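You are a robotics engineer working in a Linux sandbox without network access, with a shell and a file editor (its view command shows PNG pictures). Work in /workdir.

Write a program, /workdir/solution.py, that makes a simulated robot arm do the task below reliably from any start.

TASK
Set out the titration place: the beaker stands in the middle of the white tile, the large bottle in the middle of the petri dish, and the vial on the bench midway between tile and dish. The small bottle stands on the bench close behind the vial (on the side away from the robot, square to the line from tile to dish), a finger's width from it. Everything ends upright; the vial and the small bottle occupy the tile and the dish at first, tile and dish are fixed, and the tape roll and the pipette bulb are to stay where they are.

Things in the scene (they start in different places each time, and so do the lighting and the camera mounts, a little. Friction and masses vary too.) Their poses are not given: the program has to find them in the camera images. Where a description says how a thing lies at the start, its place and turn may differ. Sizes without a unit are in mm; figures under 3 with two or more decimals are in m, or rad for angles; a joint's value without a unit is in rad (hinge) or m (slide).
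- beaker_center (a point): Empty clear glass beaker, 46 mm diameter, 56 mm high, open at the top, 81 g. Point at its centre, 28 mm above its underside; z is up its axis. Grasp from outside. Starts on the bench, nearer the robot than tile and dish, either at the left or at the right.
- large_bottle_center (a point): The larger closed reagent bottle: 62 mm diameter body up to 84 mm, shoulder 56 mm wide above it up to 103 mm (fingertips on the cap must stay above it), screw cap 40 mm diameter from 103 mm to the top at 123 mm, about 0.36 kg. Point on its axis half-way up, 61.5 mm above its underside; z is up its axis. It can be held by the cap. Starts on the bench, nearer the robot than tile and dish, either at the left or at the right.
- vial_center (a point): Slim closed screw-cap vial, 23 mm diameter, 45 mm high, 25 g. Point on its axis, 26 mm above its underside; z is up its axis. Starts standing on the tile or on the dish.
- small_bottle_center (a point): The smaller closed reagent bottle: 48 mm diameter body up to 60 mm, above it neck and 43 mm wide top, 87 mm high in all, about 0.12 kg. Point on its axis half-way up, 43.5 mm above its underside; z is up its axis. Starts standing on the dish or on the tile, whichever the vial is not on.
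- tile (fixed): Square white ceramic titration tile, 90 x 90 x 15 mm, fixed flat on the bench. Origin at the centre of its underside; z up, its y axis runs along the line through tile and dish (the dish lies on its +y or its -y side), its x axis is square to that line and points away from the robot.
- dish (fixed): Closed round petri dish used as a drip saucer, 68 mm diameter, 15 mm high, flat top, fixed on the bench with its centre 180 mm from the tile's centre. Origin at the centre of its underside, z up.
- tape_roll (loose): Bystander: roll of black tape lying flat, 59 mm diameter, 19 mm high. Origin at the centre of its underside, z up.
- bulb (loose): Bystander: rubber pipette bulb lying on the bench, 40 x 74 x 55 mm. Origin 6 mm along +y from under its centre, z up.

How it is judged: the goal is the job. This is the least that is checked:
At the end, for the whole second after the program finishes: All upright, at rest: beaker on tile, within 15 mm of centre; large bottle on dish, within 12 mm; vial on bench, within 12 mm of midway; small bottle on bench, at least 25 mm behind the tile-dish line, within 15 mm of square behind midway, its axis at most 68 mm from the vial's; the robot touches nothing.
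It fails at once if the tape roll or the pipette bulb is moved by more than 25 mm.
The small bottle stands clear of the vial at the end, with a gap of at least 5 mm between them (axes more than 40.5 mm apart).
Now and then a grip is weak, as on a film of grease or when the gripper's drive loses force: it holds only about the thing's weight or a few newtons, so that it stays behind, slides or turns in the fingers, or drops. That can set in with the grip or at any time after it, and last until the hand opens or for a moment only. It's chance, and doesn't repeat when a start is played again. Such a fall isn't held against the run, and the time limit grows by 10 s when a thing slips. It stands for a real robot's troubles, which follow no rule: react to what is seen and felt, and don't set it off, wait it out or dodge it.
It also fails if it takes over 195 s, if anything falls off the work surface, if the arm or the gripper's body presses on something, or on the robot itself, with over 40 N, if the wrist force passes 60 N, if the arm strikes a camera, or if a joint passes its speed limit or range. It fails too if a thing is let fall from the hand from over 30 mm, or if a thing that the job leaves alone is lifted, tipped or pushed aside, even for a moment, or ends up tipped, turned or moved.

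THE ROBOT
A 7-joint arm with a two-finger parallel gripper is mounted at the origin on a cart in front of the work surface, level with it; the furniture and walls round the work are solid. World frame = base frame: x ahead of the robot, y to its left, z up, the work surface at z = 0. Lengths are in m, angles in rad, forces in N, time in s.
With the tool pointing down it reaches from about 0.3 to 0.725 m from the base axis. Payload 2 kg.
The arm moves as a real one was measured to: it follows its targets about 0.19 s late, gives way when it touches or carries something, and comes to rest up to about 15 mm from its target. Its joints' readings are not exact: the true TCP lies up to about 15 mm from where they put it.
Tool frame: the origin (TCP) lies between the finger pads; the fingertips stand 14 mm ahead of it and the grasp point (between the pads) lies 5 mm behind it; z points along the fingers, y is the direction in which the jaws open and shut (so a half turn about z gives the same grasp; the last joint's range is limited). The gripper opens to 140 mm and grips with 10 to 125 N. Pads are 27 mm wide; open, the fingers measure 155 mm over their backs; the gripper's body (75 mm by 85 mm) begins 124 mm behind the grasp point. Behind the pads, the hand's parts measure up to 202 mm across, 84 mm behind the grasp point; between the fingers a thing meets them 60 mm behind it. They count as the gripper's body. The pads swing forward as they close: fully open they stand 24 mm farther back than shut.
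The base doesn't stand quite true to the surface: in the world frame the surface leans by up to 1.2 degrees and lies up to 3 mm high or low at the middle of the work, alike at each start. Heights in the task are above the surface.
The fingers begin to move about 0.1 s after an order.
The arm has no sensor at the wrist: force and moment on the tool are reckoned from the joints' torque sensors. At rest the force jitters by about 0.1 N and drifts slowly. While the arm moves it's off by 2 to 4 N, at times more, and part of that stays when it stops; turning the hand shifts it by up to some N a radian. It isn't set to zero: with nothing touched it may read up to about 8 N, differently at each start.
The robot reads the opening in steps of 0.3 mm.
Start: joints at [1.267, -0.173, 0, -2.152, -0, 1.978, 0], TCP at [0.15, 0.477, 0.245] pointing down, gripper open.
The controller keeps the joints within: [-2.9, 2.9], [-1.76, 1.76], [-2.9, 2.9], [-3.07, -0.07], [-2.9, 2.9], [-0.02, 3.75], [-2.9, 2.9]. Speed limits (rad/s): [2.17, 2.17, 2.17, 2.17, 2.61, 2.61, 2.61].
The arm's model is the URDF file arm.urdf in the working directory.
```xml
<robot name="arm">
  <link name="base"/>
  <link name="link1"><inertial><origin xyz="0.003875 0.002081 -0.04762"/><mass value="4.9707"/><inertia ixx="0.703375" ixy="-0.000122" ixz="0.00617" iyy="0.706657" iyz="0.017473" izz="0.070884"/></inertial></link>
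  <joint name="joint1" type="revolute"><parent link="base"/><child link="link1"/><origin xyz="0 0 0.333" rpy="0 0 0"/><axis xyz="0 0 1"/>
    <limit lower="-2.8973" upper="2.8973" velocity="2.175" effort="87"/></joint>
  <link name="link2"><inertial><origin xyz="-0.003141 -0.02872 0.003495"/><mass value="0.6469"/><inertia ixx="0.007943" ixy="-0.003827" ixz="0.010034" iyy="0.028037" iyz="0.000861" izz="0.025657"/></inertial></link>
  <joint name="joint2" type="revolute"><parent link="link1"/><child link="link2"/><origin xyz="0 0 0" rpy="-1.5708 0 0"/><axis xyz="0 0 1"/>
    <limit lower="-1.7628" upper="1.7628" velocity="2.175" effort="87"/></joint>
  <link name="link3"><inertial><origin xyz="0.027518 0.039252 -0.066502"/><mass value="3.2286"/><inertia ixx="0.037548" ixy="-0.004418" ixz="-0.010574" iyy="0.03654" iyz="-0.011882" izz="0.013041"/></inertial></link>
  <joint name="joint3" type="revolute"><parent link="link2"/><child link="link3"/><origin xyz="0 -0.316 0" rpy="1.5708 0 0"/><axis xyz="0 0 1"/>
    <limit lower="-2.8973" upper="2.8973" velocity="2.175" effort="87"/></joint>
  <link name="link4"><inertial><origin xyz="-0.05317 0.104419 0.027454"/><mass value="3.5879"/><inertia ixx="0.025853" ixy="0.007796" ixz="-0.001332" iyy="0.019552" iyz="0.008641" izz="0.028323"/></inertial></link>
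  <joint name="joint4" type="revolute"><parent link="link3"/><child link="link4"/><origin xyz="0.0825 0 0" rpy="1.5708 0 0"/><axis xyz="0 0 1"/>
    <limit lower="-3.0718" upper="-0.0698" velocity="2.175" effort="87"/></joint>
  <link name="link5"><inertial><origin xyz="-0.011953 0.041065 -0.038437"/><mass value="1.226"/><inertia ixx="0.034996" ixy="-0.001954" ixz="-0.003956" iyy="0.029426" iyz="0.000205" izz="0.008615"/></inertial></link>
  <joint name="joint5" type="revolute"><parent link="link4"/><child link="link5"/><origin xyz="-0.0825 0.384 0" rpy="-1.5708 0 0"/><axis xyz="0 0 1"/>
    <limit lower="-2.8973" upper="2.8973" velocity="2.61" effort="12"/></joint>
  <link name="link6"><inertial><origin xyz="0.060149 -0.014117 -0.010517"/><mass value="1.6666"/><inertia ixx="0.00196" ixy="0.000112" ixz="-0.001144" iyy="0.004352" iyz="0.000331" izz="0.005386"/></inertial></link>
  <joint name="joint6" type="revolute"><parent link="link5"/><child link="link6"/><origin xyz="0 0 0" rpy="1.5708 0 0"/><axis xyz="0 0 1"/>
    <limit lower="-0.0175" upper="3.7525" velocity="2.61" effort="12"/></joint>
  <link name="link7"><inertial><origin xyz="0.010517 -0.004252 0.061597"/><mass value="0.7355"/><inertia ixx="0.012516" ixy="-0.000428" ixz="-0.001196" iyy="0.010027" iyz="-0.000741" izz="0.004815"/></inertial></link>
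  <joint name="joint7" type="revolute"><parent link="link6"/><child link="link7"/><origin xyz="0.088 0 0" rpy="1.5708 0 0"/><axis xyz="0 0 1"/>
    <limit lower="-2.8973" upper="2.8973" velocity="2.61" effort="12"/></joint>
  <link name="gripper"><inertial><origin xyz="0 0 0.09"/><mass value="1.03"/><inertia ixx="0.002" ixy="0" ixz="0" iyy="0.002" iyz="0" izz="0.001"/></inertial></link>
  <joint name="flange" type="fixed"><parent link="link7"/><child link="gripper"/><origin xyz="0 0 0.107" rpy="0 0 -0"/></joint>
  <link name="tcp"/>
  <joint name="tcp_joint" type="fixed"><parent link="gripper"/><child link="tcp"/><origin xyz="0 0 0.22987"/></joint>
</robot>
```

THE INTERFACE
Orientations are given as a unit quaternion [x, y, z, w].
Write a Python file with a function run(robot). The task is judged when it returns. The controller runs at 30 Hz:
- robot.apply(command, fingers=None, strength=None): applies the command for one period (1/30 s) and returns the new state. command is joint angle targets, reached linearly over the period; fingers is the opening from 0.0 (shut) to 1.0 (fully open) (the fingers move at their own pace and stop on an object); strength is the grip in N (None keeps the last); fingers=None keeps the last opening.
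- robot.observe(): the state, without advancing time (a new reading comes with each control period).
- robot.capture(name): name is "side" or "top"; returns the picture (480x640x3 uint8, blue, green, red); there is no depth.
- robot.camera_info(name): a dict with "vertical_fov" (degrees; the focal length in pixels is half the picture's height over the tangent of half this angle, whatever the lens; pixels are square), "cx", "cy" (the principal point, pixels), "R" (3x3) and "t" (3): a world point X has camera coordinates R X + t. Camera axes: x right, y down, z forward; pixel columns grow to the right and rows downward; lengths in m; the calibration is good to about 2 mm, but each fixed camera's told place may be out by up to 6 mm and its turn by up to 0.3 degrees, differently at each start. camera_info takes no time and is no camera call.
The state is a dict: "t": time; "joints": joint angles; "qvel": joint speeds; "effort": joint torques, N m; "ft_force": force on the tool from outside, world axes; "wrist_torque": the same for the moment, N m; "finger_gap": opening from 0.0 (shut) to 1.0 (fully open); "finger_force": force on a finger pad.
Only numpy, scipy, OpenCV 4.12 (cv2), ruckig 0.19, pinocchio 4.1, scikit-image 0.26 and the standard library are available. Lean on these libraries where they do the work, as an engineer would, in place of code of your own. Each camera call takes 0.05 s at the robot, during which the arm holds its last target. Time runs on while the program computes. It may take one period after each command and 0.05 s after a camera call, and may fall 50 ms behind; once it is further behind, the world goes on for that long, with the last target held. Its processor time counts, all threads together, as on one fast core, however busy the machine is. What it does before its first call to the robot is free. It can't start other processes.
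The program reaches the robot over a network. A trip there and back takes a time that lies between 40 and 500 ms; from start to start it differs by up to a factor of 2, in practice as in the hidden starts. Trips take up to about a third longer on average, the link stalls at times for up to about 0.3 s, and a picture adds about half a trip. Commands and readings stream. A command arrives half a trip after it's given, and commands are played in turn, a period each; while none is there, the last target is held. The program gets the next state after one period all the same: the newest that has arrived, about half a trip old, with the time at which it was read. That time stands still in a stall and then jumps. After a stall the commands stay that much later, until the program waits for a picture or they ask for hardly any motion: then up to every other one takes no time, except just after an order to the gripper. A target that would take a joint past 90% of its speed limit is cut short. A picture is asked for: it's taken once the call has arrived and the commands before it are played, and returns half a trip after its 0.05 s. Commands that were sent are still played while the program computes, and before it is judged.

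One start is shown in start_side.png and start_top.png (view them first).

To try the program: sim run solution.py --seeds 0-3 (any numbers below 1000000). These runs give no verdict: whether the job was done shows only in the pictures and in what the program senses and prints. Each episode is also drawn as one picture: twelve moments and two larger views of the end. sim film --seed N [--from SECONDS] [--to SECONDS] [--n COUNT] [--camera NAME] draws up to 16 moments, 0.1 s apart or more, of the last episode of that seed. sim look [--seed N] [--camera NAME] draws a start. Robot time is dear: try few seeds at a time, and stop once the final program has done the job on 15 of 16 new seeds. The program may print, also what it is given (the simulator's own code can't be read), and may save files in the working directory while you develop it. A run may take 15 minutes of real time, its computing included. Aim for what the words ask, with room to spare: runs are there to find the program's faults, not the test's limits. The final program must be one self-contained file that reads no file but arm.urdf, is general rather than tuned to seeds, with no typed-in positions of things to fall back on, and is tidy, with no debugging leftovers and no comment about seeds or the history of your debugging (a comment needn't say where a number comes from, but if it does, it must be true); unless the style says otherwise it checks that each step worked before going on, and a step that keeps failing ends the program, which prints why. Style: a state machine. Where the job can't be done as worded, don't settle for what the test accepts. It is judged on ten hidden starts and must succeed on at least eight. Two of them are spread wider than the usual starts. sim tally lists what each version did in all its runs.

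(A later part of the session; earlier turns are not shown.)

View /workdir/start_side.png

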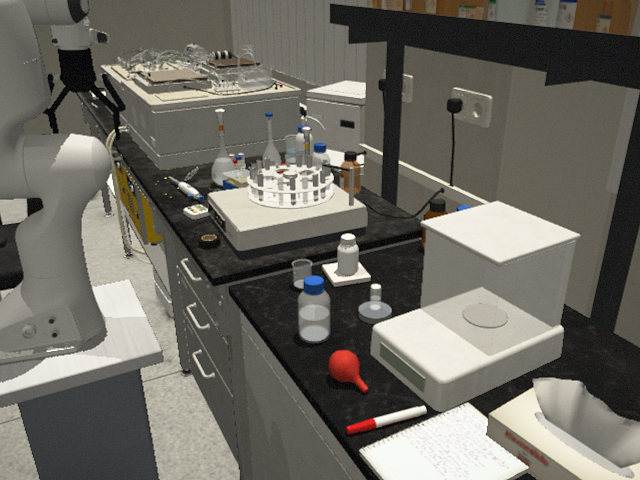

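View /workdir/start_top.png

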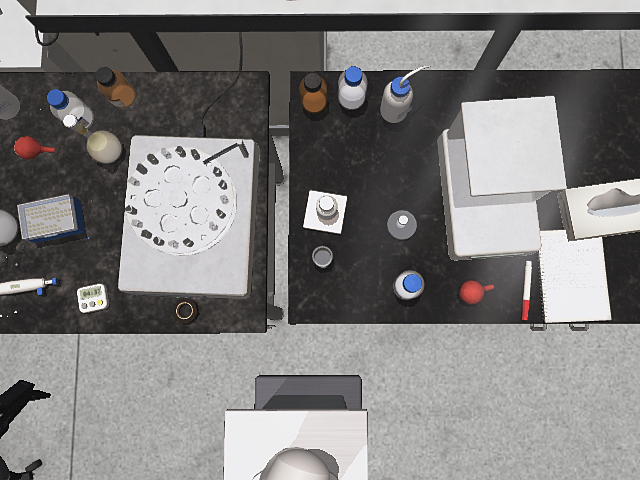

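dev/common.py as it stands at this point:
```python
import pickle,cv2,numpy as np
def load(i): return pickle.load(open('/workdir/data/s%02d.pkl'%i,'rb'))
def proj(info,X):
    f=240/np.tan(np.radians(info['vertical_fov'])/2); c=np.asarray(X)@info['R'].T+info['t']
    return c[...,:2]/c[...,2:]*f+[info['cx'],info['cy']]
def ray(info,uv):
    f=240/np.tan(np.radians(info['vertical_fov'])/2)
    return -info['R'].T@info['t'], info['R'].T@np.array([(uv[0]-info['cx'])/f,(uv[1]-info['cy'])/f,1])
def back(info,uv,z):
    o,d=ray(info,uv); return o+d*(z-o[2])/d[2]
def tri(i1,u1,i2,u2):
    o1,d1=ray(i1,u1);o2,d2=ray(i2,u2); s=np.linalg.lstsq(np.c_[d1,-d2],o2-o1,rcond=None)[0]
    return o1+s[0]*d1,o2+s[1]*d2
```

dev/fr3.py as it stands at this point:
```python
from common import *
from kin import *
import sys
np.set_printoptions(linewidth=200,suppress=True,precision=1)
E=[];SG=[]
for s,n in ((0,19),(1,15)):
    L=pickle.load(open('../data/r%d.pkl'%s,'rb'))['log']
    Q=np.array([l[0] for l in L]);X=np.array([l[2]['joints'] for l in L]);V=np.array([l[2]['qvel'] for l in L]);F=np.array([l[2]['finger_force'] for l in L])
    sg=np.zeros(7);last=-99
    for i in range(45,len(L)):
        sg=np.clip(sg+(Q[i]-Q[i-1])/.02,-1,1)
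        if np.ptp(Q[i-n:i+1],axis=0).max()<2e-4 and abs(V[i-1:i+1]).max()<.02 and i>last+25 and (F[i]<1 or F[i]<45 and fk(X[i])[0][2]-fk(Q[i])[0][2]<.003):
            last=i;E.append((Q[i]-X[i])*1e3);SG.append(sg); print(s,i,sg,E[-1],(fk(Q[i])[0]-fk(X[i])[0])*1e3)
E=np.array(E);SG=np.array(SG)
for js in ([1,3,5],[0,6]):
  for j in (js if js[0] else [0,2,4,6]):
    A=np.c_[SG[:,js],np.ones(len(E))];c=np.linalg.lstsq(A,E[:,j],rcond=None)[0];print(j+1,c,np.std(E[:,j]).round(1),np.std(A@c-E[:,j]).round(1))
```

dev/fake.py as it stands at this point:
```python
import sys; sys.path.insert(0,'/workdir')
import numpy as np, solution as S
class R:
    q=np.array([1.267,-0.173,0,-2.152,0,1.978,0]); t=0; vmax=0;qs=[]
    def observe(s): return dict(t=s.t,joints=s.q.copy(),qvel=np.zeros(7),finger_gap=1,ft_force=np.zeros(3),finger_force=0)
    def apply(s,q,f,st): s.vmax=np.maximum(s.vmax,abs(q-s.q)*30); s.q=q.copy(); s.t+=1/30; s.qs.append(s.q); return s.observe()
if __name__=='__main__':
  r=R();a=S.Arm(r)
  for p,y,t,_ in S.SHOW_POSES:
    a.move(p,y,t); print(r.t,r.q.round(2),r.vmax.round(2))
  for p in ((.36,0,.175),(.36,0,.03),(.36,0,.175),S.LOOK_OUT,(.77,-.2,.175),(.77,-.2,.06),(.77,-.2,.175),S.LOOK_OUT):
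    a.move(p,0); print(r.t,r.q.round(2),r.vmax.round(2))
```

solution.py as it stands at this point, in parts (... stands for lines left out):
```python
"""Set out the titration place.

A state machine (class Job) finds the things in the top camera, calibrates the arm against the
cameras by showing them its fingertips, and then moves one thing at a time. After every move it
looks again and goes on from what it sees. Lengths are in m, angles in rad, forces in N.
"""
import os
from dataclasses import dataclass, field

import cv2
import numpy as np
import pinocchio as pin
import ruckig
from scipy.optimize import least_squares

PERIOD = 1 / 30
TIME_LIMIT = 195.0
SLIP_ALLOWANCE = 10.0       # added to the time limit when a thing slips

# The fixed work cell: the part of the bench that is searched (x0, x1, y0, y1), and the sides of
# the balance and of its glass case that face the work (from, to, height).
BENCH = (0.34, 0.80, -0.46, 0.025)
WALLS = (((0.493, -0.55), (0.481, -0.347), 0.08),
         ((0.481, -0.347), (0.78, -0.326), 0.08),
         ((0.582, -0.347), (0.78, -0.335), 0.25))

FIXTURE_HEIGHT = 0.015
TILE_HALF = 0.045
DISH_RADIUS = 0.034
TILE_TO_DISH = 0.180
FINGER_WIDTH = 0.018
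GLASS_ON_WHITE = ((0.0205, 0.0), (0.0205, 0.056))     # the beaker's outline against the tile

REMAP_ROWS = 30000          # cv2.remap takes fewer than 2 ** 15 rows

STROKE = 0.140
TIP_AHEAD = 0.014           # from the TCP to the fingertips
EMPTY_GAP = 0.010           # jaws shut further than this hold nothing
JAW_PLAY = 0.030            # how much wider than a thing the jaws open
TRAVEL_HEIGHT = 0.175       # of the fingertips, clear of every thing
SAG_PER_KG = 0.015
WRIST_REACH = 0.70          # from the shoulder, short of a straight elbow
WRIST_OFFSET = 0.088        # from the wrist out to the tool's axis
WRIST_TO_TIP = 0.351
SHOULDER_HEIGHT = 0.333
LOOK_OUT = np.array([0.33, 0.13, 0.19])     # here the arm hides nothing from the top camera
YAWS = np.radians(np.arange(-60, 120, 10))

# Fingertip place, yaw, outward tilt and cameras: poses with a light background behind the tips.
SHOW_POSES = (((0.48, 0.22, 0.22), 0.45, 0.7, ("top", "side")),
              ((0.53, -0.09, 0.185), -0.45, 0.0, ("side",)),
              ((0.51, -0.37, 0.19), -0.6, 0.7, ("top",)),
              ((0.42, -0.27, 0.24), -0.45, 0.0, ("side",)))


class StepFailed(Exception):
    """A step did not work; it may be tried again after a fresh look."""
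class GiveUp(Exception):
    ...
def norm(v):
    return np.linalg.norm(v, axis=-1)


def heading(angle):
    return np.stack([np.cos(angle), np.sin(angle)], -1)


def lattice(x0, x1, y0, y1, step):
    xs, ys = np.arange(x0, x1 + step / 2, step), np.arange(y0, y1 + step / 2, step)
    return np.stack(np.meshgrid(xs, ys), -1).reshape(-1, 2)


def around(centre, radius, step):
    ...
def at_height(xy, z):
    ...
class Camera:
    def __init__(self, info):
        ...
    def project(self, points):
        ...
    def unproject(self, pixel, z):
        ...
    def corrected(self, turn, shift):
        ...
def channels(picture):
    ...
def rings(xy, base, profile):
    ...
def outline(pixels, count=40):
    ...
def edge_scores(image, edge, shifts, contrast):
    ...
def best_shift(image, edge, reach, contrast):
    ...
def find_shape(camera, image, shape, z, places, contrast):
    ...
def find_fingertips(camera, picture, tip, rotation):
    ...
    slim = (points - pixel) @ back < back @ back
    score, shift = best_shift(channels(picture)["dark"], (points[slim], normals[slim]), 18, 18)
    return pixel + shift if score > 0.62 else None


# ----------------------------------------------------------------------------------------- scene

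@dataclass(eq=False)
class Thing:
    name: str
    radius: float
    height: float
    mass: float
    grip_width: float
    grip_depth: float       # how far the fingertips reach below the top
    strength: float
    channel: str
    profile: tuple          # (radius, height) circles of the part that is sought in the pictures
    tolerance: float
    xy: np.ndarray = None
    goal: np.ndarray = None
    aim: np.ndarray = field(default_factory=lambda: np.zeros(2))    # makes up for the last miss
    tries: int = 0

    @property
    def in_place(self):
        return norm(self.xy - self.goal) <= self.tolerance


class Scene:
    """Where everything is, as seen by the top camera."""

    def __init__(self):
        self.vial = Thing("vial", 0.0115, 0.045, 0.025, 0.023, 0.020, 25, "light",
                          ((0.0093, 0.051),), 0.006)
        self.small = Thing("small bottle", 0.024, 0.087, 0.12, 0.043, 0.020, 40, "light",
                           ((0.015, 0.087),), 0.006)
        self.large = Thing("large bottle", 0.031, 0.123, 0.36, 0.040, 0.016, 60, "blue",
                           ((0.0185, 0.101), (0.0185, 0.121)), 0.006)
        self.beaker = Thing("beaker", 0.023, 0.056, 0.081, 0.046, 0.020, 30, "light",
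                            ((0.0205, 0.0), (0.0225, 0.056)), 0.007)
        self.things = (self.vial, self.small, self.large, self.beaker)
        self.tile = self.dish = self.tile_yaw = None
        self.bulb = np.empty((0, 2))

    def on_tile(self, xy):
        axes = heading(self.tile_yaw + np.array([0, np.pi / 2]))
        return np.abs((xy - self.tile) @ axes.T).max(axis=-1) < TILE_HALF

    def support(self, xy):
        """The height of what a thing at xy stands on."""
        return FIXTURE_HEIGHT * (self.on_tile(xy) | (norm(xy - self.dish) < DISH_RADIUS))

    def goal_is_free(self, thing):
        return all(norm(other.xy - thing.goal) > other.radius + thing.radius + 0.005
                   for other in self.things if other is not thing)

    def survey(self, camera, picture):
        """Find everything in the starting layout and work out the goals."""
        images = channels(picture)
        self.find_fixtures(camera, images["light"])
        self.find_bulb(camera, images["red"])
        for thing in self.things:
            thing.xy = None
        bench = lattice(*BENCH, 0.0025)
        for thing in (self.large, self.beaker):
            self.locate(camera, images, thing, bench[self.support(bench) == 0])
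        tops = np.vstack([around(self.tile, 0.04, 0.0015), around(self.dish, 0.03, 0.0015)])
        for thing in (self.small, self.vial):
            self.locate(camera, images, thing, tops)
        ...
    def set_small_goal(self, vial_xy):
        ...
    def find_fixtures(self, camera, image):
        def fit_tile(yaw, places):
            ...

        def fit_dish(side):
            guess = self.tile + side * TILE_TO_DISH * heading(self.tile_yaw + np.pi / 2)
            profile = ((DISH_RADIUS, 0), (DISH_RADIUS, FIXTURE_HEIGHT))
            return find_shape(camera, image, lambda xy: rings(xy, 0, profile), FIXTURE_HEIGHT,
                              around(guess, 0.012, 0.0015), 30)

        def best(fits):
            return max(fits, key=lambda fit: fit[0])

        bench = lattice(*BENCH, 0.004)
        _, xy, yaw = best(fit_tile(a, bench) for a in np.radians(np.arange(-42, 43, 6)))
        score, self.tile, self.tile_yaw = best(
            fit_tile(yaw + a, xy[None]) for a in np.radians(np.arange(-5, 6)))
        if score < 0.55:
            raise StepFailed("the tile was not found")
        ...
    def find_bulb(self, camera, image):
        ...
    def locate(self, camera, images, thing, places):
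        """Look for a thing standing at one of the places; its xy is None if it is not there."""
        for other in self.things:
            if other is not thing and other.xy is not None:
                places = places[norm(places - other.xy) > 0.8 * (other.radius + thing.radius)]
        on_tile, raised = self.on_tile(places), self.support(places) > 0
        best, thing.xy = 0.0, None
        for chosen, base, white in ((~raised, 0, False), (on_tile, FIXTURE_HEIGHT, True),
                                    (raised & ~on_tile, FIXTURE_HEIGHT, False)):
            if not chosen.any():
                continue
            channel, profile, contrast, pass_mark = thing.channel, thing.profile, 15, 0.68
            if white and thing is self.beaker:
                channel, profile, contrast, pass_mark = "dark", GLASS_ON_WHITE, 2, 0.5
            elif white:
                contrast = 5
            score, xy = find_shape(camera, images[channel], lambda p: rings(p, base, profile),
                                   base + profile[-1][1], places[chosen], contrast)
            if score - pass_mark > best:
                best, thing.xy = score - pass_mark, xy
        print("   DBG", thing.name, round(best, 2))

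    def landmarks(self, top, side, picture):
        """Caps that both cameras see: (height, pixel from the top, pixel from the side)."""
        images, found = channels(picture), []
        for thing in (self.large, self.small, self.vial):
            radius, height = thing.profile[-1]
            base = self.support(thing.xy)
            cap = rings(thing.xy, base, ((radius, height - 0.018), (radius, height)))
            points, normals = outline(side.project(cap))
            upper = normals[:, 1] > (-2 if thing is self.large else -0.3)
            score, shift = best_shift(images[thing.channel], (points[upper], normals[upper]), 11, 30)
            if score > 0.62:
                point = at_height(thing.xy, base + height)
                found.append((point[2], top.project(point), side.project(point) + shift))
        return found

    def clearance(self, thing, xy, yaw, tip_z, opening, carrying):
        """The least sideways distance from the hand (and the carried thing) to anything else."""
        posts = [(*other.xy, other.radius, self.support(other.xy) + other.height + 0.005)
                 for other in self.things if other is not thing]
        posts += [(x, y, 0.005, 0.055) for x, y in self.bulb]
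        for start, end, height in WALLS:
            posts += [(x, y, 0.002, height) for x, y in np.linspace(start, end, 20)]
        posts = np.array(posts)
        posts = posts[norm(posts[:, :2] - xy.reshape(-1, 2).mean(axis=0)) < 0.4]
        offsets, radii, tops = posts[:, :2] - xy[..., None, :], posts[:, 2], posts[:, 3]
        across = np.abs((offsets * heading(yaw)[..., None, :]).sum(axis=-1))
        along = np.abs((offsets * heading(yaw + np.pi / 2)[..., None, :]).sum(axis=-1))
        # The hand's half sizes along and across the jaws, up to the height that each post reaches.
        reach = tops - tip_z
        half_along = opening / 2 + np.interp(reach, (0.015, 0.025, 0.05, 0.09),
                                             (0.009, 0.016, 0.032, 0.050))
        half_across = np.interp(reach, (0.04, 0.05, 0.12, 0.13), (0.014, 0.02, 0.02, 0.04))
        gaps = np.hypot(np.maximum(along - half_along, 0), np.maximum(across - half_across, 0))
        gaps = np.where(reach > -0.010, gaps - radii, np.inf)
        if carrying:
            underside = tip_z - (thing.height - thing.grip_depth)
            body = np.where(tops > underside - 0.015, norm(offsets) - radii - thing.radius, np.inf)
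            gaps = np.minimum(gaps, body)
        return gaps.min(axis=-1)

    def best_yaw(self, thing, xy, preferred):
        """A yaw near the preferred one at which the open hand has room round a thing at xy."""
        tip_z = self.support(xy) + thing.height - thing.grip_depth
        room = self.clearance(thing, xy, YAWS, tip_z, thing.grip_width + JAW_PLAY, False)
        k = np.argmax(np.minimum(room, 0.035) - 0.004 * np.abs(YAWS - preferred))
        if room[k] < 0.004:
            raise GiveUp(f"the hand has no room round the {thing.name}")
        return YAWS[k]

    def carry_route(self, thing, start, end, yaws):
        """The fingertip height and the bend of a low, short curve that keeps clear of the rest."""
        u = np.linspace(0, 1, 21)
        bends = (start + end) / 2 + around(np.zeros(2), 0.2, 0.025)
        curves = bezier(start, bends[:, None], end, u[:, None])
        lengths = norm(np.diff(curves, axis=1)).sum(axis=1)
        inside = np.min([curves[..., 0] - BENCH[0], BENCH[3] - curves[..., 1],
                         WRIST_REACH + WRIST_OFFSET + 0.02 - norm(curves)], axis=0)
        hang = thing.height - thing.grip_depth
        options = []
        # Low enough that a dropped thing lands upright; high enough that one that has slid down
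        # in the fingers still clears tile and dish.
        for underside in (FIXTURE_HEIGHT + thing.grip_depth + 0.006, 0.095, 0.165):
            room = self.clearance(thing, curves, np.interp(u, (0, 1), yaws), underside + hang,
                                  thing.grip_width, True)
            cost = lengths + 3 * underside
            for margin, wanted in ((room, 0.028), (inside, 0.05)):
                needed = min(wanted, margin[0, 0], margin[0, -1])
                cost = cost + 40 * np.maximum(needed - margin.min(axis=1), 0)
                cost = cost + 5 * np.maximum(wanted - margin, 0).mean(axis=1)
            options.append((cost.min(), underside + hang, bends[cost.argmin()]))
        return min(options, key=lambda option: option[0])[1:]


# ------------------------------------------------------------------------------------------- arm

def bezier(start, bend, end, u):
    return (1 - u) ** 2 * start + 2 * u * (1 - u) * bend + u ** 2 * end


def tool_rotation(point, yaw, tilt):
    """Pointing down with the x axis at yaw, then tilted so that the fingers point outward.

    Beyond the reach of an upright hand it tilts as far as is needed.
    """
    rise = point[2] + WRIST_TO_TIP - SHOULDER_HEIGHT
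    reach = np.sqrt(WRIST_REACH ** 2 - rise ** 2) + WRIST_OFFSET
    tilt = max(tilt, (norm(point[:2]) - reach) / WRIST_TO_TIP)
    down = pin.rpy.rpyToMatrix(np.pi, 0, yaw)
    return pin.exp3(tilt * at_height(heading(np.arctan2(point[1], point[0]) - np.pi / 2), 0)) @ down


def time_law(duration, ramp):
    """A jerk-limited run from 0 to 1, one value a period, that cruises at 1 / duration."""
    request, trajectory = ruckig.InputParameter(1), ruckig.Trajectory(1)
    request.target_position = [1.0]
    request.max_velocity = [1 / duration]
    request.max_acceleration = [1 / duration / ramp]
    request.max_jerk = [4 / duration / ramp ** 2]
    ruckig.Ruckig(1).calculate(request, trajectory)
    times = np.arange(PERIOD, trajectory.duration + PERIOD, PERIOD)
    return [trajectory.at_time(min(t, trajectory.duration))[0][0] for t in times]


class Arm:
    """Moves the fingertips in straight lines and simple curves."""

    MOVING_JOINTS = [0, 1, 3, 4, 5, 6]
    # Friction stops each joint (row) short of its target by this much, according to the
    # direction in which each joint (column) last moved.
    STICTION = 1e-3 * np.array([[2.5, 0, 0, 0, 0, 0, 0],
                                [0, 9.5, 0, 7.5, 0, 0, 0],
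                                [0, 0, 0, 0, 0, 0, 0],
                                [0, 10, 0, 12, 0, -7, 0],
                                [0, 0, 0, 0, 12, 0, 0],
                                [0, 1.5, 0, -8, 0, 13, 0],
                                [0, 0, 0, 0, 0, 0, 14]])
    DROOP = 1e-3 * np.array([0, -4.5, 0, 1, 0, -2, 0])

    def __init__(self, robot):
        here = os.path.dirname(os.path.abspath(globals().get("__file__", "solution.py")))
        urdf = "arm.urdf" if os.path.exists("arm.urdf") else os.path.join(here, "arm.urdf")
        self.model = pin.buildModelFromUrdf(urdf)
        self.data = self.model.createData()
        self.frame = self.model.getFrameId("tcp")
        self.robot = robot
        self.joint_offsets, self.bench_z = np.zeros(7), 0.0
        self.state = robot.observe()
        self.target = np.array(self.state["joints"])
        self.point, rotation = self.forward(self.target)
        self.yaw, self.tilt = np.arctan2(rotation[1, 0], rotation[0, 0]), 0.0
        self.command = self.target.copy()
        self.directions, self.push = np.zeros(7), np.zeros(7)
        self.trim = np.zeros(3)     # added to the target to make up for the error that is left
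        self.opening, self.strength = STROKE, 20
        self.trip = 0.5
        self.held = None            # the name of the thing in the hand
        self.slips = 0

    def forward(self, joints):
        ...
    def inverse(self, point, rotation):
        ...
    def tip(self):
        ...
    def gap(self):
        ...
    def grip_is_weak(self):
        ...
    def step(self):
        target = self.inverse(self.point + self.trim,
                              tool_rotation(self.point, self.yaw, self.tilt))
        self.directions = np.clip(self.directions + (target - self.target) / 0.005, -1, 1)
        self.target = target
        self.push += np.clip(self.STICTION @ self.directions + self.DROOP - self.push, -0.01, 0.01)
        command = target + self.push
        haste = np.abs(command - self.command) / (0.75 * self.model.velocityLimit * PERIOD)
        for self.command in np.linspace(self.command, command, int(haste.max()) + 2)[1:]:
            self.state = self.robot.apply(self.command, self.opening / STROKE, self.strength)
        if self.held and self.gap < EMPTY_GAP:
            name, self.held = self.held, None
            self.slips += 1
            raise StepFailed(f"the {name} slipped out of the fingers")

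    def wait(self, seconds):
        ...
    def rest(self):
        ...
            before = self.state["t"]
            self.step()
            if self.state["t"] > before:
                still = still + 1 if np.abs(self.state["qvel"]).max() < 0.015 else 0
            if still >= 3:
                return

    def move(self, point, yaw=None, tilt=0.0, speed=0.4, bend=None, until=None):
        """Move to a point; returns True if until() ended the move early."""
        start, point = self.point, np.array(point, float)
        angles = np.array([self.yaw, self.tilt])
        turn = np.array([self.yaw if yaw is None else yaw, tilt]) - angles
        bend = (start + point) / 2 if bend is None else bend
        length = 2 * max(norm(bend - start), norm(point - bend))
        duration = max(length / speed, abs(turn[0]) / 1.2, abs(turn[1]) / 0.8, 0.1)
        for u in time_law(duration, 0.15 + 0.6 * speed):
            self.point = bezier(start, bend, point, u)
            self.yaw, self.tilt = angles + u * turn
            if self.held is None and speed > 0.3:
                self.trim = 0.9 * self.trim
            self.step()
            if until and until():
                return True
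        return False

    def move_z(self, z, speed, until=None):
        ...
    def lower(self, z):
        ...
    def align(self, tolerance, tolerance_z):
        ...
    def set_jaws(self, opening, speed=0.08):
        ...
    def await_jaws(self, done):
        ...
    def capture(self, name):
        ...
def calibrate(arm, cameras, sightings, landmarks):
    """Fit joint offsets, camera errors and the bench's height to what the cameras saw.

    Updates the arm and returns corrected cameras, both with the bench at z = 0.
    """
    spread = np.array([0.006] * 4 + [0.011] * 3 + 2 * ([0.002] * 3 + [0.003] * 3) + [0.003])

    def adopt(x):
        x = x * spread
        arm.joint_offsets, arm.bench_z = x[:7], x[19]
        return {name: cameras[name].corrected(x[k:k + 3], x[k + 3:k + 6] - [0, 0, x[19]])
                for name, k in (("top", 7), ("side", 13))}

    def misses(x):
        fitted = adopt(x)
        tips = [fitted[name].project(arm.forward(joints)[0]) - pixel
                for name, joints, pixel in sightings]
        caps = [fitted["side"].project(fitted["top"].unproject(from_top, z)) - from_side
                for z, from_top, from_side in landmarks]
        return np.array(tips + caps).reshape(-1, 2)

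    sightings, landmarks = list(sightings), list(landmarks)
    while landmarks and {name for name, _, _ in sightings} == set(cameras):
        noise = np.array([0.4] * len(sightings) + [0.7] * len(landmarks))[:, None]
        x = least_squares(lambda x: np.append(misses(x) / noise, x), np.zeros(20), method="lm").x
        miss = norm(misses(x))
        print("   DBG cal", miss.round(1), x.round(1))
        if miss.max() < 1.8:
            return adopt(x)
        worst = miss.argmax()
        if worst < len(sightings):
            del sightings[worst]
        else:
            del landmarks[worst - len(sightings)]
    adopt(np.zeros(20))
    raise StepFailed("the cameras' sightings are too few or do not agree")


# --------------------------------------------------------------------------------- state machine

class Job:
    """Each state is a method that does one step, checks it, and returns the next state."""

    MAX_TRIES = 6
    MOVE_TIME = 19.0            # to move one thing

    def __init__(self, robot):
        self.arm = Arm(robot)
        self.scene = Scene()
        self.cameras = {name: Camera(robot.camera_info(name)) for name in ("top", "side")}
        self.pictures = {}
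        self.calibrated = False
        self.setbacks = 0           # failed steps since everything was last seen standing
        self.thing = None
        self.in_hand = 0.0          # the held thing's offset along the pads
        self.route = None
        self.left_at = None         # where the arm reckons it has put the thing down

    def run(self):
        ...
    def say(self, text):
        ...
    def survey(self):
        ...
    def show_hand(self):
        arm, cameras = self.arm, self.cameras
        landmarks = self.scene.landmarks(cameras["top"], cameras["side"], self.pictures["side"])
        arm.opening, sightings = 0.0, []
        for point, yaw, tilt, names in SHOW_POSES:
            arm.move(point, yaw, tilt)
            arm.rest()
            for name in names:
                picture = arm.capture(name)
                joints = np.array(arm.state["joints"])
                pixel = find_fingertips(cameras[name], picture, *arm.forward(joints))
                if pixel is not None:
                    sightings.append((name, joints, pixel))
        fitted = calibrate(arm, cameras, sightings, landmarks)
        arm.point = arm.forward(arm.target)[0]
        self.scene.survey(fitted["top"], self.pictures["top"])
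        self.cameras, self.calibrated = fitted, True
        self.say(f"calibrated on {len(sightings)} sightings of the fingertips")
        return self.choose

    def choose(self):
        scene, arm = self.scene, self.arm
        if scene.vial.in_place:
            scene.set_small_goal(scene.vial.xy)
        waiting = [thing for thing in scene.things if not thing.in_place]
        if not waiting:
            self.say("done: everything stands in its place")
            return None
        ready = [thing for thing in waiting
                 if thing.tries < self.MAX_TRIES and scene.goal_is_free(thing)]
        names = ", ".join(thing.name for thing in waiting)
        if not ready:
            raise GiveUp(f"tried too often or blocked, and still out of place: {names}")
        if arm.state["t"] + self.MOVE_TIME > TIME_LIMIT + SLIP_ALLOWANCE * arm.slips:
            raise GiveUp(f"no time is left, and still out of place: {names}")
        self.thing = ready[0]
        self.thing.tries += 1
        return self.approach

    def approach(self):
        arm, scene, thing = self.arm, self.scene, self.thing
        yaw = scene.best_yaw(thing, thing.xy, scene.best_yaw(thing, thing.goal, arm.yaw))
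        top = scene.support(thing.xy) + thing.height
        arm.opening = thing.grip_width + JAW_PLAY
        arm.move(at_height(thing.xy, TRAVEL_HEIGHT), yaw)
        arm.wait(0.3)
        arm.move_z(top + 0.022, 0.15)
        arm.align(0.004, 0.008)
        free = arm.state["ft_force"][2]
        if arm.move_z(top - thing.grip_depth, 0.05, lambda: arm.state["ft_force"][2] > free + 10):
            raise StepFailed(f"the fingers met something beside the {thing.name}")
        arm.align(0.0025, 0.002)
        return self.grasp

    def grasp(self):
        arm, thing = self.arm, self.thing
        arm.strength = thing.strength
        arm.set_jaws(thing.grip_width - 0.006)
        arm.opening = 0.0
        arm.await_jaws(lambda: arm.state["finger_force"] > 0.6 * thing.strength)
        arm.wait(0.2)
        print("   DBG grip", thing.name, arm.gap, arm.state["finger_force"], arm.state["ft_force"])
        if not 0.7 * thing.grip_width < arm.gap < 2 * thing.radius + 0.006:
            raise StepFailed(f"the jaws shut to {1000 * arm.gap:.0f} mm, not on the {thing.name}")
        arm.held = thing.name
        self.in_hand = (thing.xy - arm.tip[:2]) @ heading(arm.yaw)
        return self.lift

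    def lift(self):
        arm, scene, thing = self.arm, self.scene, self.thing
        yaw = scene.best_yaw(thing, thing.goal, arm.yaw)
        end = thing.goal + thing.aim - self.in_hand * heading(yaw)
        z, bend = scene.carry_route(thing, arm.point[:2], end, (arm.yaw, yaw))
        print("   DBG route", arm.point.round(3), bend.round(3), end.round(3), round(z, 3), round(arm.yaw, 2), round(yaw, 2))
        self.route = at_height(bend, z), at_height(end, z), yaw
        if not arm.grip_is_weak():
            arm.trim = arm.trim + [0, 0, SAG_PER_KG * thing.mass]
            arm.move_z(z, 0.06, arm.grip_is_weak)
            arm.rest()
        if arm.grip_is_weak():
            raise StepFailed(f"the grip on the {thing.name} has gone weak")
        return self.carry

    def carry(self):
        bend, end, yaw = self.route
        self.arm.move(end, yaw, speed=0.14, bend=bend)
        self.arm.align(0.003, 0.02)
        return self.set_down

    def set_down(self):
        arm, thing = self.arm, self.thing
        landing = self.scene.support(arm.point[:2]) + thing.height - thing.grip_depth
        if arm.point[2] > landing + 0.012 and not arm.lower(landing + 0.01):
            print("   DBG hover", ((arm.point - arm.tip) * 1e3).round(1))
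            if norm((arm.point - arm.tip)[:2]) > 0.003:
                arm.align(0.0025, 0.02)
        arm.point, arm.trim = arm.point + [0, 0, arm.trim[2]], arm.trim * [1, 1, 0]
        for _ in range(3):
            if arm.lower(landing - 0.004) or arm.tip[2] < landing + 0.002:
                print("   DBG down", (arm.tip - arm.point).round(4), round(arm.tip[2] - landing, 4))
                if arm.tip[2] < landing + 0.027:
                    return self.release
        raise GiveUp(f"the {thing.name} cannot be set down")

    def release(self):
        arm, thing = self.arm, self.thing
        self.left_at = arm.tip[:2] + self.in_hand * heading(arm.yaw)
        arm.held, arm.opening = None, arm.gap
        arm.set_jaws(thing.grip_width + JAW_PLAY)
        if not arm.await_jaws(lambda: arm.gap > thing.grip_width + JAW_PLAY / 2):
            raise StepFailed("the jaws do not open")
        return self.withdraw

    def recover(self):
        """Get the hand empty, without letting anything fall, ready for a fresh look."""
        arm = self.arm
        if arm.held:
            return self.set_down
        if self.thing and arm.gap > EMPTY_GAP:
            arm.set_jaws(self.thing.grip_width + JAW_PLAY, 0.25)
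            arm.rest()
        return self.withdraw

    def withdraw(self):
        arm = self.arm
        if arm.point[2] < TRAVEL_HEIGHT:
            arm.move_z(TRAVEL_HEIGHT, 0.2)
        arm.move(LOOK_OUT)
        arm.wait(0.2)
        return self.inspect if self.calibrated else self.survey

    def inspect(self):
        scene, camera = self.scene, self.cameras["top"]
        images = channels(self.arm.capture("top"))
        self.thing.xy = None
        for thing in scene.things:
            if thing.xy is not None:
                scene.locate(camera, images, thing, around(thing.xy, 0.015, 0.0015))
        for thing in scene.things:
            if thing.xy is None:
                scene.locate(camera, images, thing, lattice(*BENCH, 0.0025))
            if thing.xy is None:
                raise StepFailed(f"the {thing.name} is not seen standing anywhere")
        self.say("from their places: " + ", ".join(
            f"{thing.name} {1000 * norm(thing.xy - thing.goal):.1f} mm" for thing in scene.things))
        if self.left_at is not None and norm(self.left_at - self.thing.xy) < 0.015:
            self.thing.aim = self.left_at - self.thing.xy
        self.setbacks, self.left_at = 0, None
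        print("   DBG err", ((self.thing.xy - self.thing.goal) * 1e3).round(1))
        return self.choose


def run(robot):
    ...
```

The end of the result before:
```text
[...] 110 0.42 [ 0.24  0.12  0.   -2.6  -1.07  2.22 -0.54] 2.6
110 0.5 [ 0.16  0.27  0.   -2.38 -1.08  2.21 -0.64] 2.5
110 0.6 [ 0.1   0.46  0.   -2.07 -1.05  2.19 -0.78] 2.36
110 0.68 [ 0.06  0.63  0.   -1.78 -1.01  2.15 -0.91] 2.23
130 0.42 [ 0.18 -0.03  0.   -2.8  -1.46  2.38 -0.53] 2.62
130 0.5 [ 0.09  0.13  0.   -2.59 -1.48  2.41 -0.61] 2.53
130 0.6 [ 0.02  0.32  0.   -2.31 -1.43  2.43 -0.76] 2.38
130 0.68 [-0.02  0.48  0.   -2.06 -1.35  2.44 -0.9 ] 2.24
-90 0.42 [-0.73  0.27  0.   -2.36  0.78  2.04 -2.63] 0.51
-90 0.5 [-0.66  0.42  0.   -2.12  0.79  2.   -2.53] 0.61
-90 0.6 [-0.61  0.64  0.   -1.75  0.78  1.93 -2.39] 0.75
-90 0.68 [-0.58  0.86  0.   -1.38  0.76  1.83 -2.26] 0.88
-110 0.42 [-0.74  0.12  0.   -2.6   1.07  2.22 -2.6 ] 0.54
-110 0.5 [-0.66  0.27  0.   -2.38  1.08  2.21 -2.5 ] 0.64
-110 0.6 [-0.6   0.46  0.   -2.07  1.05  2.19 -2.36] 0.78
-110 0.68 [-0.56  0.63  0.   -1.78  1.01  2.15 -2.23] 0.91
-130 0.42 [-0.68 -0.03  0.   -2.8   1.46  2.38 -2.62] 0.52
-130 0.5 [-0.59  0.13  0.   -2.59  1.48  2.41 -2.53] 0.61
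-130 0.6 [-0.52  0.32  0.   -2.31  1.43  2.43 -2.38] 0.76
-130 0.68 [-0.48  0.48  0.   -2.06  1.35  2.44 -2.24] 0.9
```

```bash
cd /workdir; cp solution.py dev/v1.py; python3 - <<'E'
s=open('solution.py').read()
def rep(a,b):
    global s
    assert s.count(a)==1,(a,s.count(a)); s=s.replace(a,b)
def between(a,b,new):
    global s
    i=s.index(a); j=s.index(b,i); s=s[:i]+new+s[j:]

rep("from dataclasses import dataclass, field\n","from dataclasses import dataclass, field\nfrom typing import Callable\n")
rep('''# The fixed work cell: the part of the bench that is searched (x0, x1, y0, y1), and the sides of
# the balance and of its glass case that face the work (from, to, height).''','''# The fixed work cell: the part of the bench that is searched (x0, x1, y0, y1), and the sides
# (from, to, height) that the balance, its glass case and the apparatus on the left turn to it.''')
rep("         ((0.582, -0.347), (0.78, -0.335), 0.25))","         ((0.582, -0.347), (0.78, -0.335), 0.25),\n         ((0.40, 0.12), (0.78, 0.10), 0.10),\n         ((0.50, 0.17), (0.78, 0.11), 0.20))")
rep("YAWS = np.radians(np.arange(-60, 120, 10))\n","""YAWS = np.radians(np.arange(-60, 120, 10))
UPRIGHT = np.zeros(2)       # the hand's lean: the angle times the direction from tips to wrist
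RIGHTING_LEAN = np.pi / 4
RIGHTING_BEARINGS = np.radians((62, 132))   # the leans that the wrist allows, from straight outward
""")
rep("def lattice(",'''def bearing(xy):
    return np.arctan2(xy[..., 1], xy[..., 0])


def wrapped(angle):
    return (angle + np.pi) % (2 * np.pi) - np.pi


def best(fits):
    return max(fits, key=lambda fit: fit[0])


def lattice(''')
rep('''        def best(fits):
            return max(fits, key=lambda fit: fit[0])

''','')
between("@dataclass(eq=False)\nclass Thing","    def on_tile",'''@dataclass(eq=False)
class Thing:
    name: str
    radius: float
    height: float
    mass: float
    grip_width: float
    grip_depth: float       # how far the fingertips reach below the top
    strength: float
    channel: str            # the image in which `mark` shows
    mark: tuple             # (radius, height) circles of the part that is sought from above
    body: tuple             # the same for the whole thing, sought when it has fallen over
    xy: np.ndarray = None   # of its axis; if it lies, of its waist
    axis: float = None      # if it lies, the direction from its bottom to its top
    goal: np.ndarray = None
    aim: np.ndarray = field(default_factory=lambda: np.zeros(2))    # makes up for the last miss
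    tries: int = 0

    @property
    def waist(self):
        return 0.45 * self.height

    @property
    def in_place(self):
        return self.axis is None and norm(self.xy - self.goal) <= TOLERANCE

    def spine(self, xy, axis):
        """The centres of three circles that cover it when it lies at xy along axis."""
        steps = np.linspace(self.radius / 2, self.height - self.radius / 2, 3) - self.waist
        return xy[..., None, :] + steps[:, None] * heading(axis)[..., None, :]


class Scene:
    """Where everything is, as seen by the top camera, and where there is room for the hand."""

    def __init__(self):
        self.vial = Thing(
            "vial", radius=0.0115, height=0.045, mass=0.025, grip_width=0.023, grip_depth=0.020,
            strength=25, channel="light", mark=((0.0093, 0.051),),
            body=((0.0105, 0), (0.0105, 0.051)))
        self.small = Thing(
            "small bottle", radius=0.024, height=0.087, mass=0.12, grip_width=0.043,
            grip_depth=0.020, strength=40, channel="light", mark=((0.015, 0.087),),
            body=((0.0235, 0), (0.0235, 0.06), (0.0155, 0.087)))
        self.large = Thing(
            "large bottle", radius=0.031, height=0.123, mass=0.36, grip_width=0.040,
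            grip_depth=0.016, strength=60, channel="blue", mark=((0.0185, 0.101), (0.0185, 0.121)),
            body=((0.03, 0), (0.03, 0.088), (0.0185, 0.121)))
        self.beaker = Thing(
            "beaker", radius=0.023, height=0.056, mass=0.081, grip_width=0.046, grip_depth=0.020,
            strength=30, channel="light", mark=((0.0205, 0), (0.0225, 0.056)),
            body=((0.0205, 0), (0.0215, 0.056)))
        self.things = (self.vial, self.small, self.large, self.beaker)
        self.tile = self.dish = self.tile_yaw = None
        self.bulb = np.empty((0, 2))

''')
s=s.replace("thing.profile","thing.mark")
rep("FINGER_WIDTH = 0.018\n","FINGER_WIDTH = 0.018\nTOLERANCE = 0.0065          # a thing farther than this from its place is moved again\n")
rep('''        return all(norm(other.xy - thing.goal) > other.radius + thing.radius + 0.005
                   for other in self.things if other is not thing)
''','''        return all(norm(other.xy - thing.goal) > other.radius + thing.radius + 0.005
                   for other in self.things if other is not thing)
''')
rep('''        """Look for a thing standing at one of the places; its xy is None if it is not there."""
        for other in self.things:
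            if other is not thing and other.xy is not None:
                places = places[norm(places - other.xy) > 0.8 * (other.radius + thing.radius)]
''','''        """Look for a thing standing at one of the places; its xy is None if it is not there.

        Returns by how much its score passes.
        """
        places = self.vacant(thing, places)
''')
rep("        best, thing.xy = 0.0, None\n","        margin, thing.xy, thing.axis = 0.0, None, None\n")
rep('''            if score - pass_mark > best:
                best, thing.xy = score - pass_mark, xy
        print("   DBG", thing.name, round(best, 2))
''','''            if score - pass_mark > margin:
                margin, thing.xy = score - pass_mark, xy
        print("   DBG", thing.name, round(margin, 2))
        return margin

    def locate_lying(self, camera, image, thing):
        """Look for a thing on its side; it is left as it is if it is not found so."""
        circle = heading(np.linspace(0, 2 * np.pi, 24, endpoint=False))
        cloud = np.vstack([np.insert(r * circle, 0, z - thing.waist, axis=1) for r, z in thing.body])

        def fit(axis, places, z):
            turned = cloud @ pin.rpy.rpyToMatrix(0, 0, axis).T
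            return *find_shape(camera, image, lambda xy: at_height(xy, z) + turned, z, places,
                               15), axis

        places = self.vacant(thing, lattice(*BENCH, 0.003))
        lightness = cv2.GaussianBlur(image, (0, 0), 1.5)
        columns, rows = camera.project(at_height(places, thing.radius)).astype(int).T
        shades = lightness[rows, columns]
        places = places[shades > np.median(shades) + 20]
        _, xy, axis = best(fit(a, places, thing.radius) for a in np.radians(np.arange(0, 360, 6)))
        z = self.support(xy) + thing.radius
        ends = [best(fit(axis + flip + a, around(xy, 0.02, 0.001), z)
                     for a in np.radians(np.arange(-8, 9, 2))) for flip in (0, np.pi)]
        score, xy, axis = best(ends)
        if thing in (self.vial, self.beaker):
            # The outline is the same both ways round, but the upper half is the clearer one.
            length = thing.body[-1][1]
            steps = length * np.array([0.64, 0.36]) - thing.waist
            pixels = camera.project(at_height(xy + steps[:, None] * heading(axis), z))
            upper, lower = lightness[tuple(pixels.round().astype(int).T[::-1])]
            print("   DBG halves", upper, lower)
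            if upper > lower:
                xy, axis = xy + (length - 2 * thing.waist) * heading(axis), axis + np.pi
        print("   DBG lying", thing.name, [round(e[0], 2) for e in ends], xy.round(3), np.degrees(axis).round())
        if score > 0.6:
            thing.xy, thing.axis = xy, axis

    def vacant(self, thing, places):
        for other in self.things:
            if other is not thing and other.xy is not None:
                places = places[norm(places - other.xy) > 0.8 * (other.radius + thing.radius)]
        return places
''')
between("    def clearance(self","        offsets, radii, tops",'''    def obstacles(self, thing):
        """Everything but one thing, as upright posts: their centres, radii and heights."""
        posts = [(*self.dish, DISH_RADIUS, FIXTURE_HEIGHT)]
        axes = heading(self.tile_yaw + np.array([0, np.pi / 2]))
        posts += [(*xy, 0.009, FIXTURE_HEIGHT)
                  for xy in self.tile + lattice(-0.037, 0.037, -0.037, 0.037, 0.0185) @ axes]
        posts += [(*xy, 0.005, 0.055) for xy in self.bulb]
        for start, end, height in WALLS:
            posts += [(*xy, 0.002, height) for xy in np.linspace(start, end, 20)]
        for other in self.things:
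            base = self.support(other.xy) + 0.005
            if other is not thing and other.axis is None:
                posts += [(*other.xy, other.radius, base + other.height)]
            elif other is not thing:
                posts += [(*xy, other.radius, base + 2 * other.radius)
                          for xy in other.spine(other.xy, other.axis)]
        posts = np.array(posts)
        return posts[:, :2], posts[:, 2], posts[:, 3]

    def clearance(self, thing, xy, yaw, tip_z, opening, carrying=False):
        """The least sideways distance from the upright hand and its load to anything else."""
        centres, radii, tops = self.obstacles(thing)
        near = norm(centres - xy.reshape(-1, 2).mean(axis=0)) < 0.35
''')
rep("        offsets, radii, tops = posts[:, :2] - xy[..., None, :], posts[:, 2], posts[:, 3]\n","        offsets, radii, tops = centres[near] - xy[..., None, :], radii[near], tops[near]\n")
rep("reach > -0.010","reach > -0.008")
rep("thing.grip_width + JAW_PLAY, False)","thing.grip_width + JAW_PLAY)")
rep('''        return min(options, key=lambda option: option[0])[1:]
''','''        return min(options, key=lambda option: option[0])[1:]

    def righting_room(self, thing, xy, axis):
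        """The room round a thing lying at xy and round the hand that leans over it to right it."""
        half = thing.radius + JAW_PLAY / 2
        along_hand = np.array([0.005, 0.05, 0.10, 0.15, 0.20, 0.26, 0.35])
        out, up = along_hand * np.sin(RIGHTING_LEAN), along_hand * np.cos(RIGHTING_LEAN)
        hand = xy[..., None, :] + out[:, None] * heading(axis)[..., None, :]
        balls = np.concatenate([thing.spine(xy, axis), hand], axis=-2)
        heights = np.append([thing.radius] * 3, 0.012 + up)
        sizes = np.append([thing.radius] * 3,
                          (half + 0.01, half + 0.025, half + 0.045, 0.065, 0.055, 0.10, 0.10))
        centres, radii, tops = self.obstacles(thing)
        beside = np.maximum(norm(balls[..., None, :] - centres) - radii, 0)
        above = np.maximum(heights[:, None] - tops, 0)
        return (np.hypot(beside, above) - sizes[:, None]).min(axis=(-1, -2))

    def can_right(self, thing):
        lean = wrapped(thing.axis - bearing(thing.xy))
        return (RIGHTING_BEARINGS[0] - 0.15 < lean < RIGHTING_BEARINGS[1] + 0.15
                and 0.41 < norm(thing.xy) < 0.69
                and self.righting_room(thing, thing.xy, thing.axis) > 0.004)

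    def plan_turn(self, thing, tip_z):
        """How to lay a fallen thing where it can be righted: grip place, yaw and width, and the
        hand's place and yaw when it lets go."""
        spots = lattice(BENCH[0] + 0.08, BENCH[1], BENCH[2], BENCH[3] - 0.08, 0.02)
        spots = spots[(np.abs(norm(spots) - 0.55) < 0.12) & (spots[:, 1] > WALLS[1][1][1])]
        options = []
        for lean in np.linspace(*RIGHTING_BEARINGS, 5):
            axes = bearing(spots) + lean
            room = self.righting_room(thing, spots, axes)
            spot, axis = spots[room.argmax()], axes[room.argmax()]
            for quarter in range(4):
                endwise = quarter % 2
                width = thing.height if endwise else 2 * thing.radius
                middle = endwise * (thing.height / 2 - thing.waist)
                ends = [(xy + middle * heading(a),
                         bearing(xy) + wrapped(a + quarter * np.pi / 2 - bearing(xy)))
                        for xy, a in ((thing.xy, thing.axis), (spot, axis))]
                if width + JAW_PLAY > STROKE or any(abs(a - bearing(xy)) > 2.7 for xy, a in ends):
                    continue
                grip_room = min(self.clearance(thing, xy, a, tip_z, width + JAW_PLAY)
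                                for xy, a in ends)
                if room.max() > 0.008 and grip_room > 0:
                    merit = (min(room.max(), 0.03) + 2 * min(grip_room, 0.01) - 0.008 * endwise
                             - 0.002 * abs(ends[1][1] - ends[0][1]))
                    options.append((merit, *ends[0], width, *ends[1]))
        if not options:
            raise GiveUp(f"there is no room to stand the fallen {thing.name} up")
        return best(options)[1:]
''')
between("def tool_rotation","def time_law",'''def outward(point, tilt):
    """The lean with which the fingers point away from the base."""
    return -tilt * heading(bearing(np.asarray(point)))


def tool_rotation(point, yaw, lean):
    """Pointing down with the x axis at yaw, then leant; beyond its reach, leant outward too."""
    rise = point[2] + WRIST_TO_TIP - SHOULDER_HEIGHT
    reach = np.sqrt(WRIST_REACH ** 2 - rise ** 2) + WRIST_OFFSET
    lean = lean + outward(point, max(0, norm(point[:2]) - reach) / WRIST_TO_TIP)
    return pin.exp3(np.array([-lean[1], lean[0], 0])) @ pin.rpy.rpyToMatrix(np.pi, 0, yaw)


''')
rep("self.yaw, self.tilt = np.arctan2(rotation[1, 0], rotation[0, 0]), 0.0","self.yaw, self.lean = bearing(rotation[:, 0]), UPRIGHT")
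rep("self.yaw, self.tilt))","self.yaw, self.lean))")
rep("yaw=None, tilt=0.0,","yaw=None, lean=None,")
rep('''        angles = np.array([self.yaw, self.tilt])
        turn = np.array([self.yaw if yaw is None else yaw, tilt]) - angles
''','''        angles = np.append(self.yaw, self.lean)
        turn = np.append(self.yaw if yaw is None else yaw,
                         self.lean if lean is None else lean) - angles
''')
rep("abs(turn[1]) / 0.8","norm(turn[1:]) / 0.8")
rep("            self.yaw, self.tilt = angles + u * turn\n","            self.yaw, self.lean = angles[0] + u * turn[0], angles[1:] + u * turn[1:]\n")
rep("arm.move(point, yaw, tilt)","arm.move(point, yaw, outward(point, tilt))")
rep("arm.move(LOOK_OUT)","arm.move(LOOK_OUT, np.clip(arm.yaw, YAWS[0], YAWS[-1]), UPRIGHT)")
rep("class Job:",'''@dataclass
class Grip:
    xy: np.ndarray
    hang: float             # from the fingertips down to the thing's underside
    depth: float            # from the thing's top down to the fingertips
    width: float
    yaw: float
    lean: np.ndarray
    then: Callable          # the state that follows the grasp


class Job:''')
rep("        self.thing = None\n","        self.thing = self.grip = None\n")
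between("        if scene.vial.in_place:","    def grasp(self)",'''        if scene.vial.in_place:
            scene.set_small_goal(scene.vial.xy)
        waiting = [thing for thing in scene.things if not thing.in_place]
        if not waiting:
            self.say("done: everything stands in its place")
            return None
        fallen = [thing for thing in waiting if thing.axis is not None]
        ready = [thing for thing in fallen or filter(scene.goal_is_free, waiting)
                 if thing.tries < self.MAX_TRIES]
        names = ", ".join(thing.name for thing in waiting)
        if not ready:
            raise GiveUp(f"tried too often or blocked, and still out of place: {names}")
        if arm.state["t"] + self.MOVE_TIME > TIME_LIMIT + SLIP_ALLOWANCE * arm.slips:
            raise GiveUp(f"no time is left, and still out of place: {names}")
        self.thing = ready[0]
        self.thing.tries += 1
        return self.plan_righting if fallen else self.plan_move

    def plan_move(self):
        scene, thing = self.scene, self.thing
        yaw = scene.best_yaw(thing, thing.xy, scene.best_yaw(thing, thing.goal, self.arm.yaw))
        self.grip = Grip(thing.xy, thing.height - thing.grip_depth, thing.grip_depth,
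                         thing.grip_width, yaw, UPRIGHT, self.lift)
        return self.approach

    def plan_righting(self):
        scene, thing = self.scene, self.thing
        width = 2 * thing.radius
        if scene.can_right(thing):
            self.say(f"standing the fallen {thing.name} up")
            hang = max(thing.radius - 0.008, 0.013)
            toward_top = heading(thing.axis)
            yaw = bearing(thing.xy) + wrapped(thing.axis - bearing(thing.xy))
            self.grip = Grip(thing.xy - (thing.radius - hang) * toward_top, hang, width - hang,
                             width, yaw, RIGHTING_LEAN * toward_top, self.stand_up)
        else:
            self.say(f"laying the fallen {thing.name} where it can be stood up")
            hang = max(thing.radius - 0.012, 0.004)
            xy, yaw, span, *self.route = scene.plan_turn(thing, scene.support(thing.xy) + hang)
            self.grip = Grip(xy, hang, width - hang, span, yaw, UPRIGHT, self.turn_round)
        return self.approach

    def approach(self):
        arm, grip = self.arm, self.grip
        z = self.scene.support(grip.xy) + grip.hang
        arm.opening = grip.width + JAW_PLAY
        arm.move(at_height(grip.xy, TRAVEL_HEIGHT), grip.yaw, grip.lean)
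        arm.wait(0.3)
        arm.move_z(z + grip.depth + 0.022, 0.15)
        arm.align(0.004, 0.008)
        free = arm.state["ft_force"][2]
        if arm.move_z(z, 0.05, lambda: arm.state["ft_force"][2] > free + 10):
            raise StepFailed(f"the fingers met something beside the {self.thing.name}")
        arm.align(0.0025, 0.002)
        return self.grasp

''')
rep("arm, thing = self.arm, self.thing\n        arm.strength","arm, thing, grip = self.arm, self.thing, self.grip\n        arm.strength")
rep("arm.set_jaws(thing.grip_width - 0.006)","arm.set_jaws(grip.width - 0.006)")
rep("0.7 * thing.grip_width < arm.gap < 2 * thing.radius + 0.006","0.7 * grip.width < arm.gap < max(grip.width, 2 * thing.radius) + 0.008")
rep('''        self.in_hand = (thing.xy - arm.tip[:2]) @ heading(arm.yaw)
        return self.lift
''','''        if arm.grip_is_weak():
            raise StepFailed(f"the grip on the {thing.name} is weak")
        self.in_hand = (grip.xy - arm.tip[:2]) @ heading(arm.yaw)
        arm.trim = arm.trim + [0, 0, SAG_PER_KG * thing.mass]
        return grip.then

    def raise_load(self, z, speed):
        arm = self.arm
        arm.move_z(z, speed, arm.grip_is_weak)
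        arm.rest()
        if arm.grip_is_weak():
            raise StepFailed(f"the grip on the {self.thing.name} has gone weak")
''')
between("        if not arm.grip_is_weak():\n","        return self.carry","        self.raise_load(z, 0.06)\n")
rep('''    def set_down(self):
        arm, thing = self.arm, self.thing
        landing = self.scene.support(arm.point[:2]) + thing.height - thing.grip_depth
''','''    def turn_round(self):
        arm, (xy, yaw) = self.arm, self.route
        self.raise_load(TRAVEL_HEIGHT, 0.12)
        arm.move(at_height(xy, TRAVEL_HEIGHT), yaw, speed=0.2)
        arm.wait(0.3)
        arm.move_z(self.grip.hang + 0.03, 0.12)
        return self.set_down

    def stand_up(self):
        """Half a turn about the hand's axis, which leans by 45 degrees, brings the thing upright."""
        arm, thing, grip = self.arm, self.thing, self.grip
        standing = thing.waist - (thing.radius - grip.hang)
        self.raise_load(self.scene.support(grip.xy) + standing + 0.025, 0.06)
        arm.move(arm.point, arm.yaw - np.pi, speed=0.2)
        grip.hang = standing
        arm.rest()
        return self.set_down

    def set_down(self):
        arm, thing = self.arm, self.thing
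        landing = self.scene.support(arm.point[:2]) + self.grip.hang
''')
between("    def release(self)","    def recover",'''    def release(self):
        arm, grip = self.arm, self.grip
        if grip.then == self.lift:
            self.left_at = arm.tip[:2] + self.in_hand * heading(arm.yaw)
        arm.held, arm.opening = None, arm.gap
        arm.set_jaws(grip.width + JAW_PLAY)
        if not arm.await_jaws(lambda: arm.gap > grip.width + JAW_PLAY / 2):
            raise StepFailed("the jaws do not open")
        return self.withdraw

''')
rep('''        if self.thing and arm.gap > EMPTY_GAP:
            arm.set_jaws(self.thing.grip_width + JAW_PLAY, 0.25)
''','''        if self.grip and arm.gap > EMPTY_GAP:
            arm.set_jaws(self.grip.width + JAW_PLAY, 0.25)
''')
between("        self.thing.xy = None\n","        if self.left_at is not None and",'''        self.thing.xy = None
        for thing in scene.things:
            if thing.xy is not None:
                if scene.locate(camera, images, thing, around(thing.xy, 0.012, 0.0015)) < SURE:
                    thing.xy = None
        for thing in scene.things:
            if thing.xy is None:
                if scene.locate(camera, images, thing, lattice(*BENCH, 0.0025)) < SURE:
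                    scene.locate_lying(camera, images["light"], thing)
            if thing.xy is None:
                raise StepFailed(f"the {thing.name} is nowhere to be seen")
        self.say("from their places: " + ", ".join(
            f"{thing.name} {1000 * norm(thing.xy - thing.goal):.1f} mm"
            + ("" if thing.axis is None else " (fallen)") for thing in scene.things))
''')
rep("REMAP_ROWS = 30000 ","SURE = 0.08                 # a standing thing that passes by less may be a lying one\nREMAP_ROWS = 30000 ")
rep("MAX_TRIES = 6","MAX_TRIES = 7")
open('solution.py','w').write(s)
E
cd dev; sed -i 's/a.move(p,y,t)/a.move(p,y,S.outward(p,t))/; s/a.move(p,0)/a.move(p,0,S.UPRIGHT)/' fake.py; python3 fake.py | tail -3
cat > ly.py <<'E'
import sys,time; sys.path.insert(0,'/workdir')
from common import *
import solution as S
for s in map(int,sys.argv[1:]):
    d=pickle.load(open('../data/r%d.pkl'%s,'rb')); c=S.Camera(d['top_info']); sc=S.Scene(); sc.survey(c,d['pics'][0][1]); im=S.channels(d['pics'][-1][1]); print('--',s)
    for t in sc.things: t.xy=None
    for t in sc.things[::-1]:
        t0=time.process_time()
        if sc.locate(c,im,t,S.lattice(*S.BENCH,.0025))<S.SURE: sc.locate_lying(c,im['light'],t)
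        print(t.name,t.xy,t.axis,time.process_time()-t0)
    for t in sc.things:
        if t.axis is not None:
            t0=time.process_time(); print(t.name,sc.can_right(t),sc.plan_turn(t,max(t.radius-.012,.004)),time.process_time()-t0)
E
python3 ly.py 20 21
```

```text
12.4333333333333 [-0.26  0.96  0.   -0.92  0.01  1.93 -0.27] [1.07 1.12 0.   1.57 0.83 1.54 0.92]
13.233333333333297 [-0.26  0.76  0.   -0.98  0.01  1.83 -0.27] [1.07 1.12 0.   1.57 0.83 1.54 0.92]
15.43333333333329 [ 0.38 -0.63  0.   -2.66  0.01  2.03  0.39] [1.07 1.12 0.   1.57 0.83 1.54 0.92]
   DBG large bottle 0.22
   DBG beaker 0.16
   DBG small bottle 0.13
   DBG vial 0.18
-- 20
   DBG beaker 0.0
   DBG halves 242.38562 242.36218
   DBG lying beaker [np.float32(0.73), np.float32(0.72)] [ 0.649 -0.118] 360.0
beaker [ 0.64917209 -0.11753346] 6.283185307179586 1.3294635970000002
   DBG large bottle 0.21
large bottle [ 0.4277476  -0.09300902] None 0.09693035799999983
   DBG small bottle 0.0
   DBG lying small bottle [np.float32(0.6), np.float32(0.6)] [ 0.531 -0.084] 4.0
small bottle [ 0.53117208 -0.08354037] 0.0698131700797732 1.2465813939999997
   DBG vial 0.06
   DBG halves 192.7383 217.6027
   DBG lying vial [np.float32(0.89), np.float32(0.89)] [ 0.564 -0.185] 58.0
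vial [ 0.56369827 -0.18500581] 1.012290966156711 1.2505720549999992
vial False (array([ 0.56369827, -0.18500581]), np.float64(-2.129301687433082), 0.023, array([ 0.42, -0.28]), np.float64(-2.3420585018018687)) 0.07371231900000019
Traceback (most recent call last):
  File "/workdir/dev/ly.py", line 13, in <module>
    t0=time.process_time(); print(t.name,sc.can_right(t),sc.plan_turn(t,max(t.radius-.012,.004)),time.process_time()-t0)
                                                         ~~~~~~~~~~~~^^^^^^^^^^^^^^^^^^^^^^^^^^^
  File "/workdir/solution.py", line 523, in plan_turn
    raise GiveUp(f"there is no room to stand the fallen {thing.name} up")
solution.GiveUp: there is no room to stand the fallen small bottle up
```

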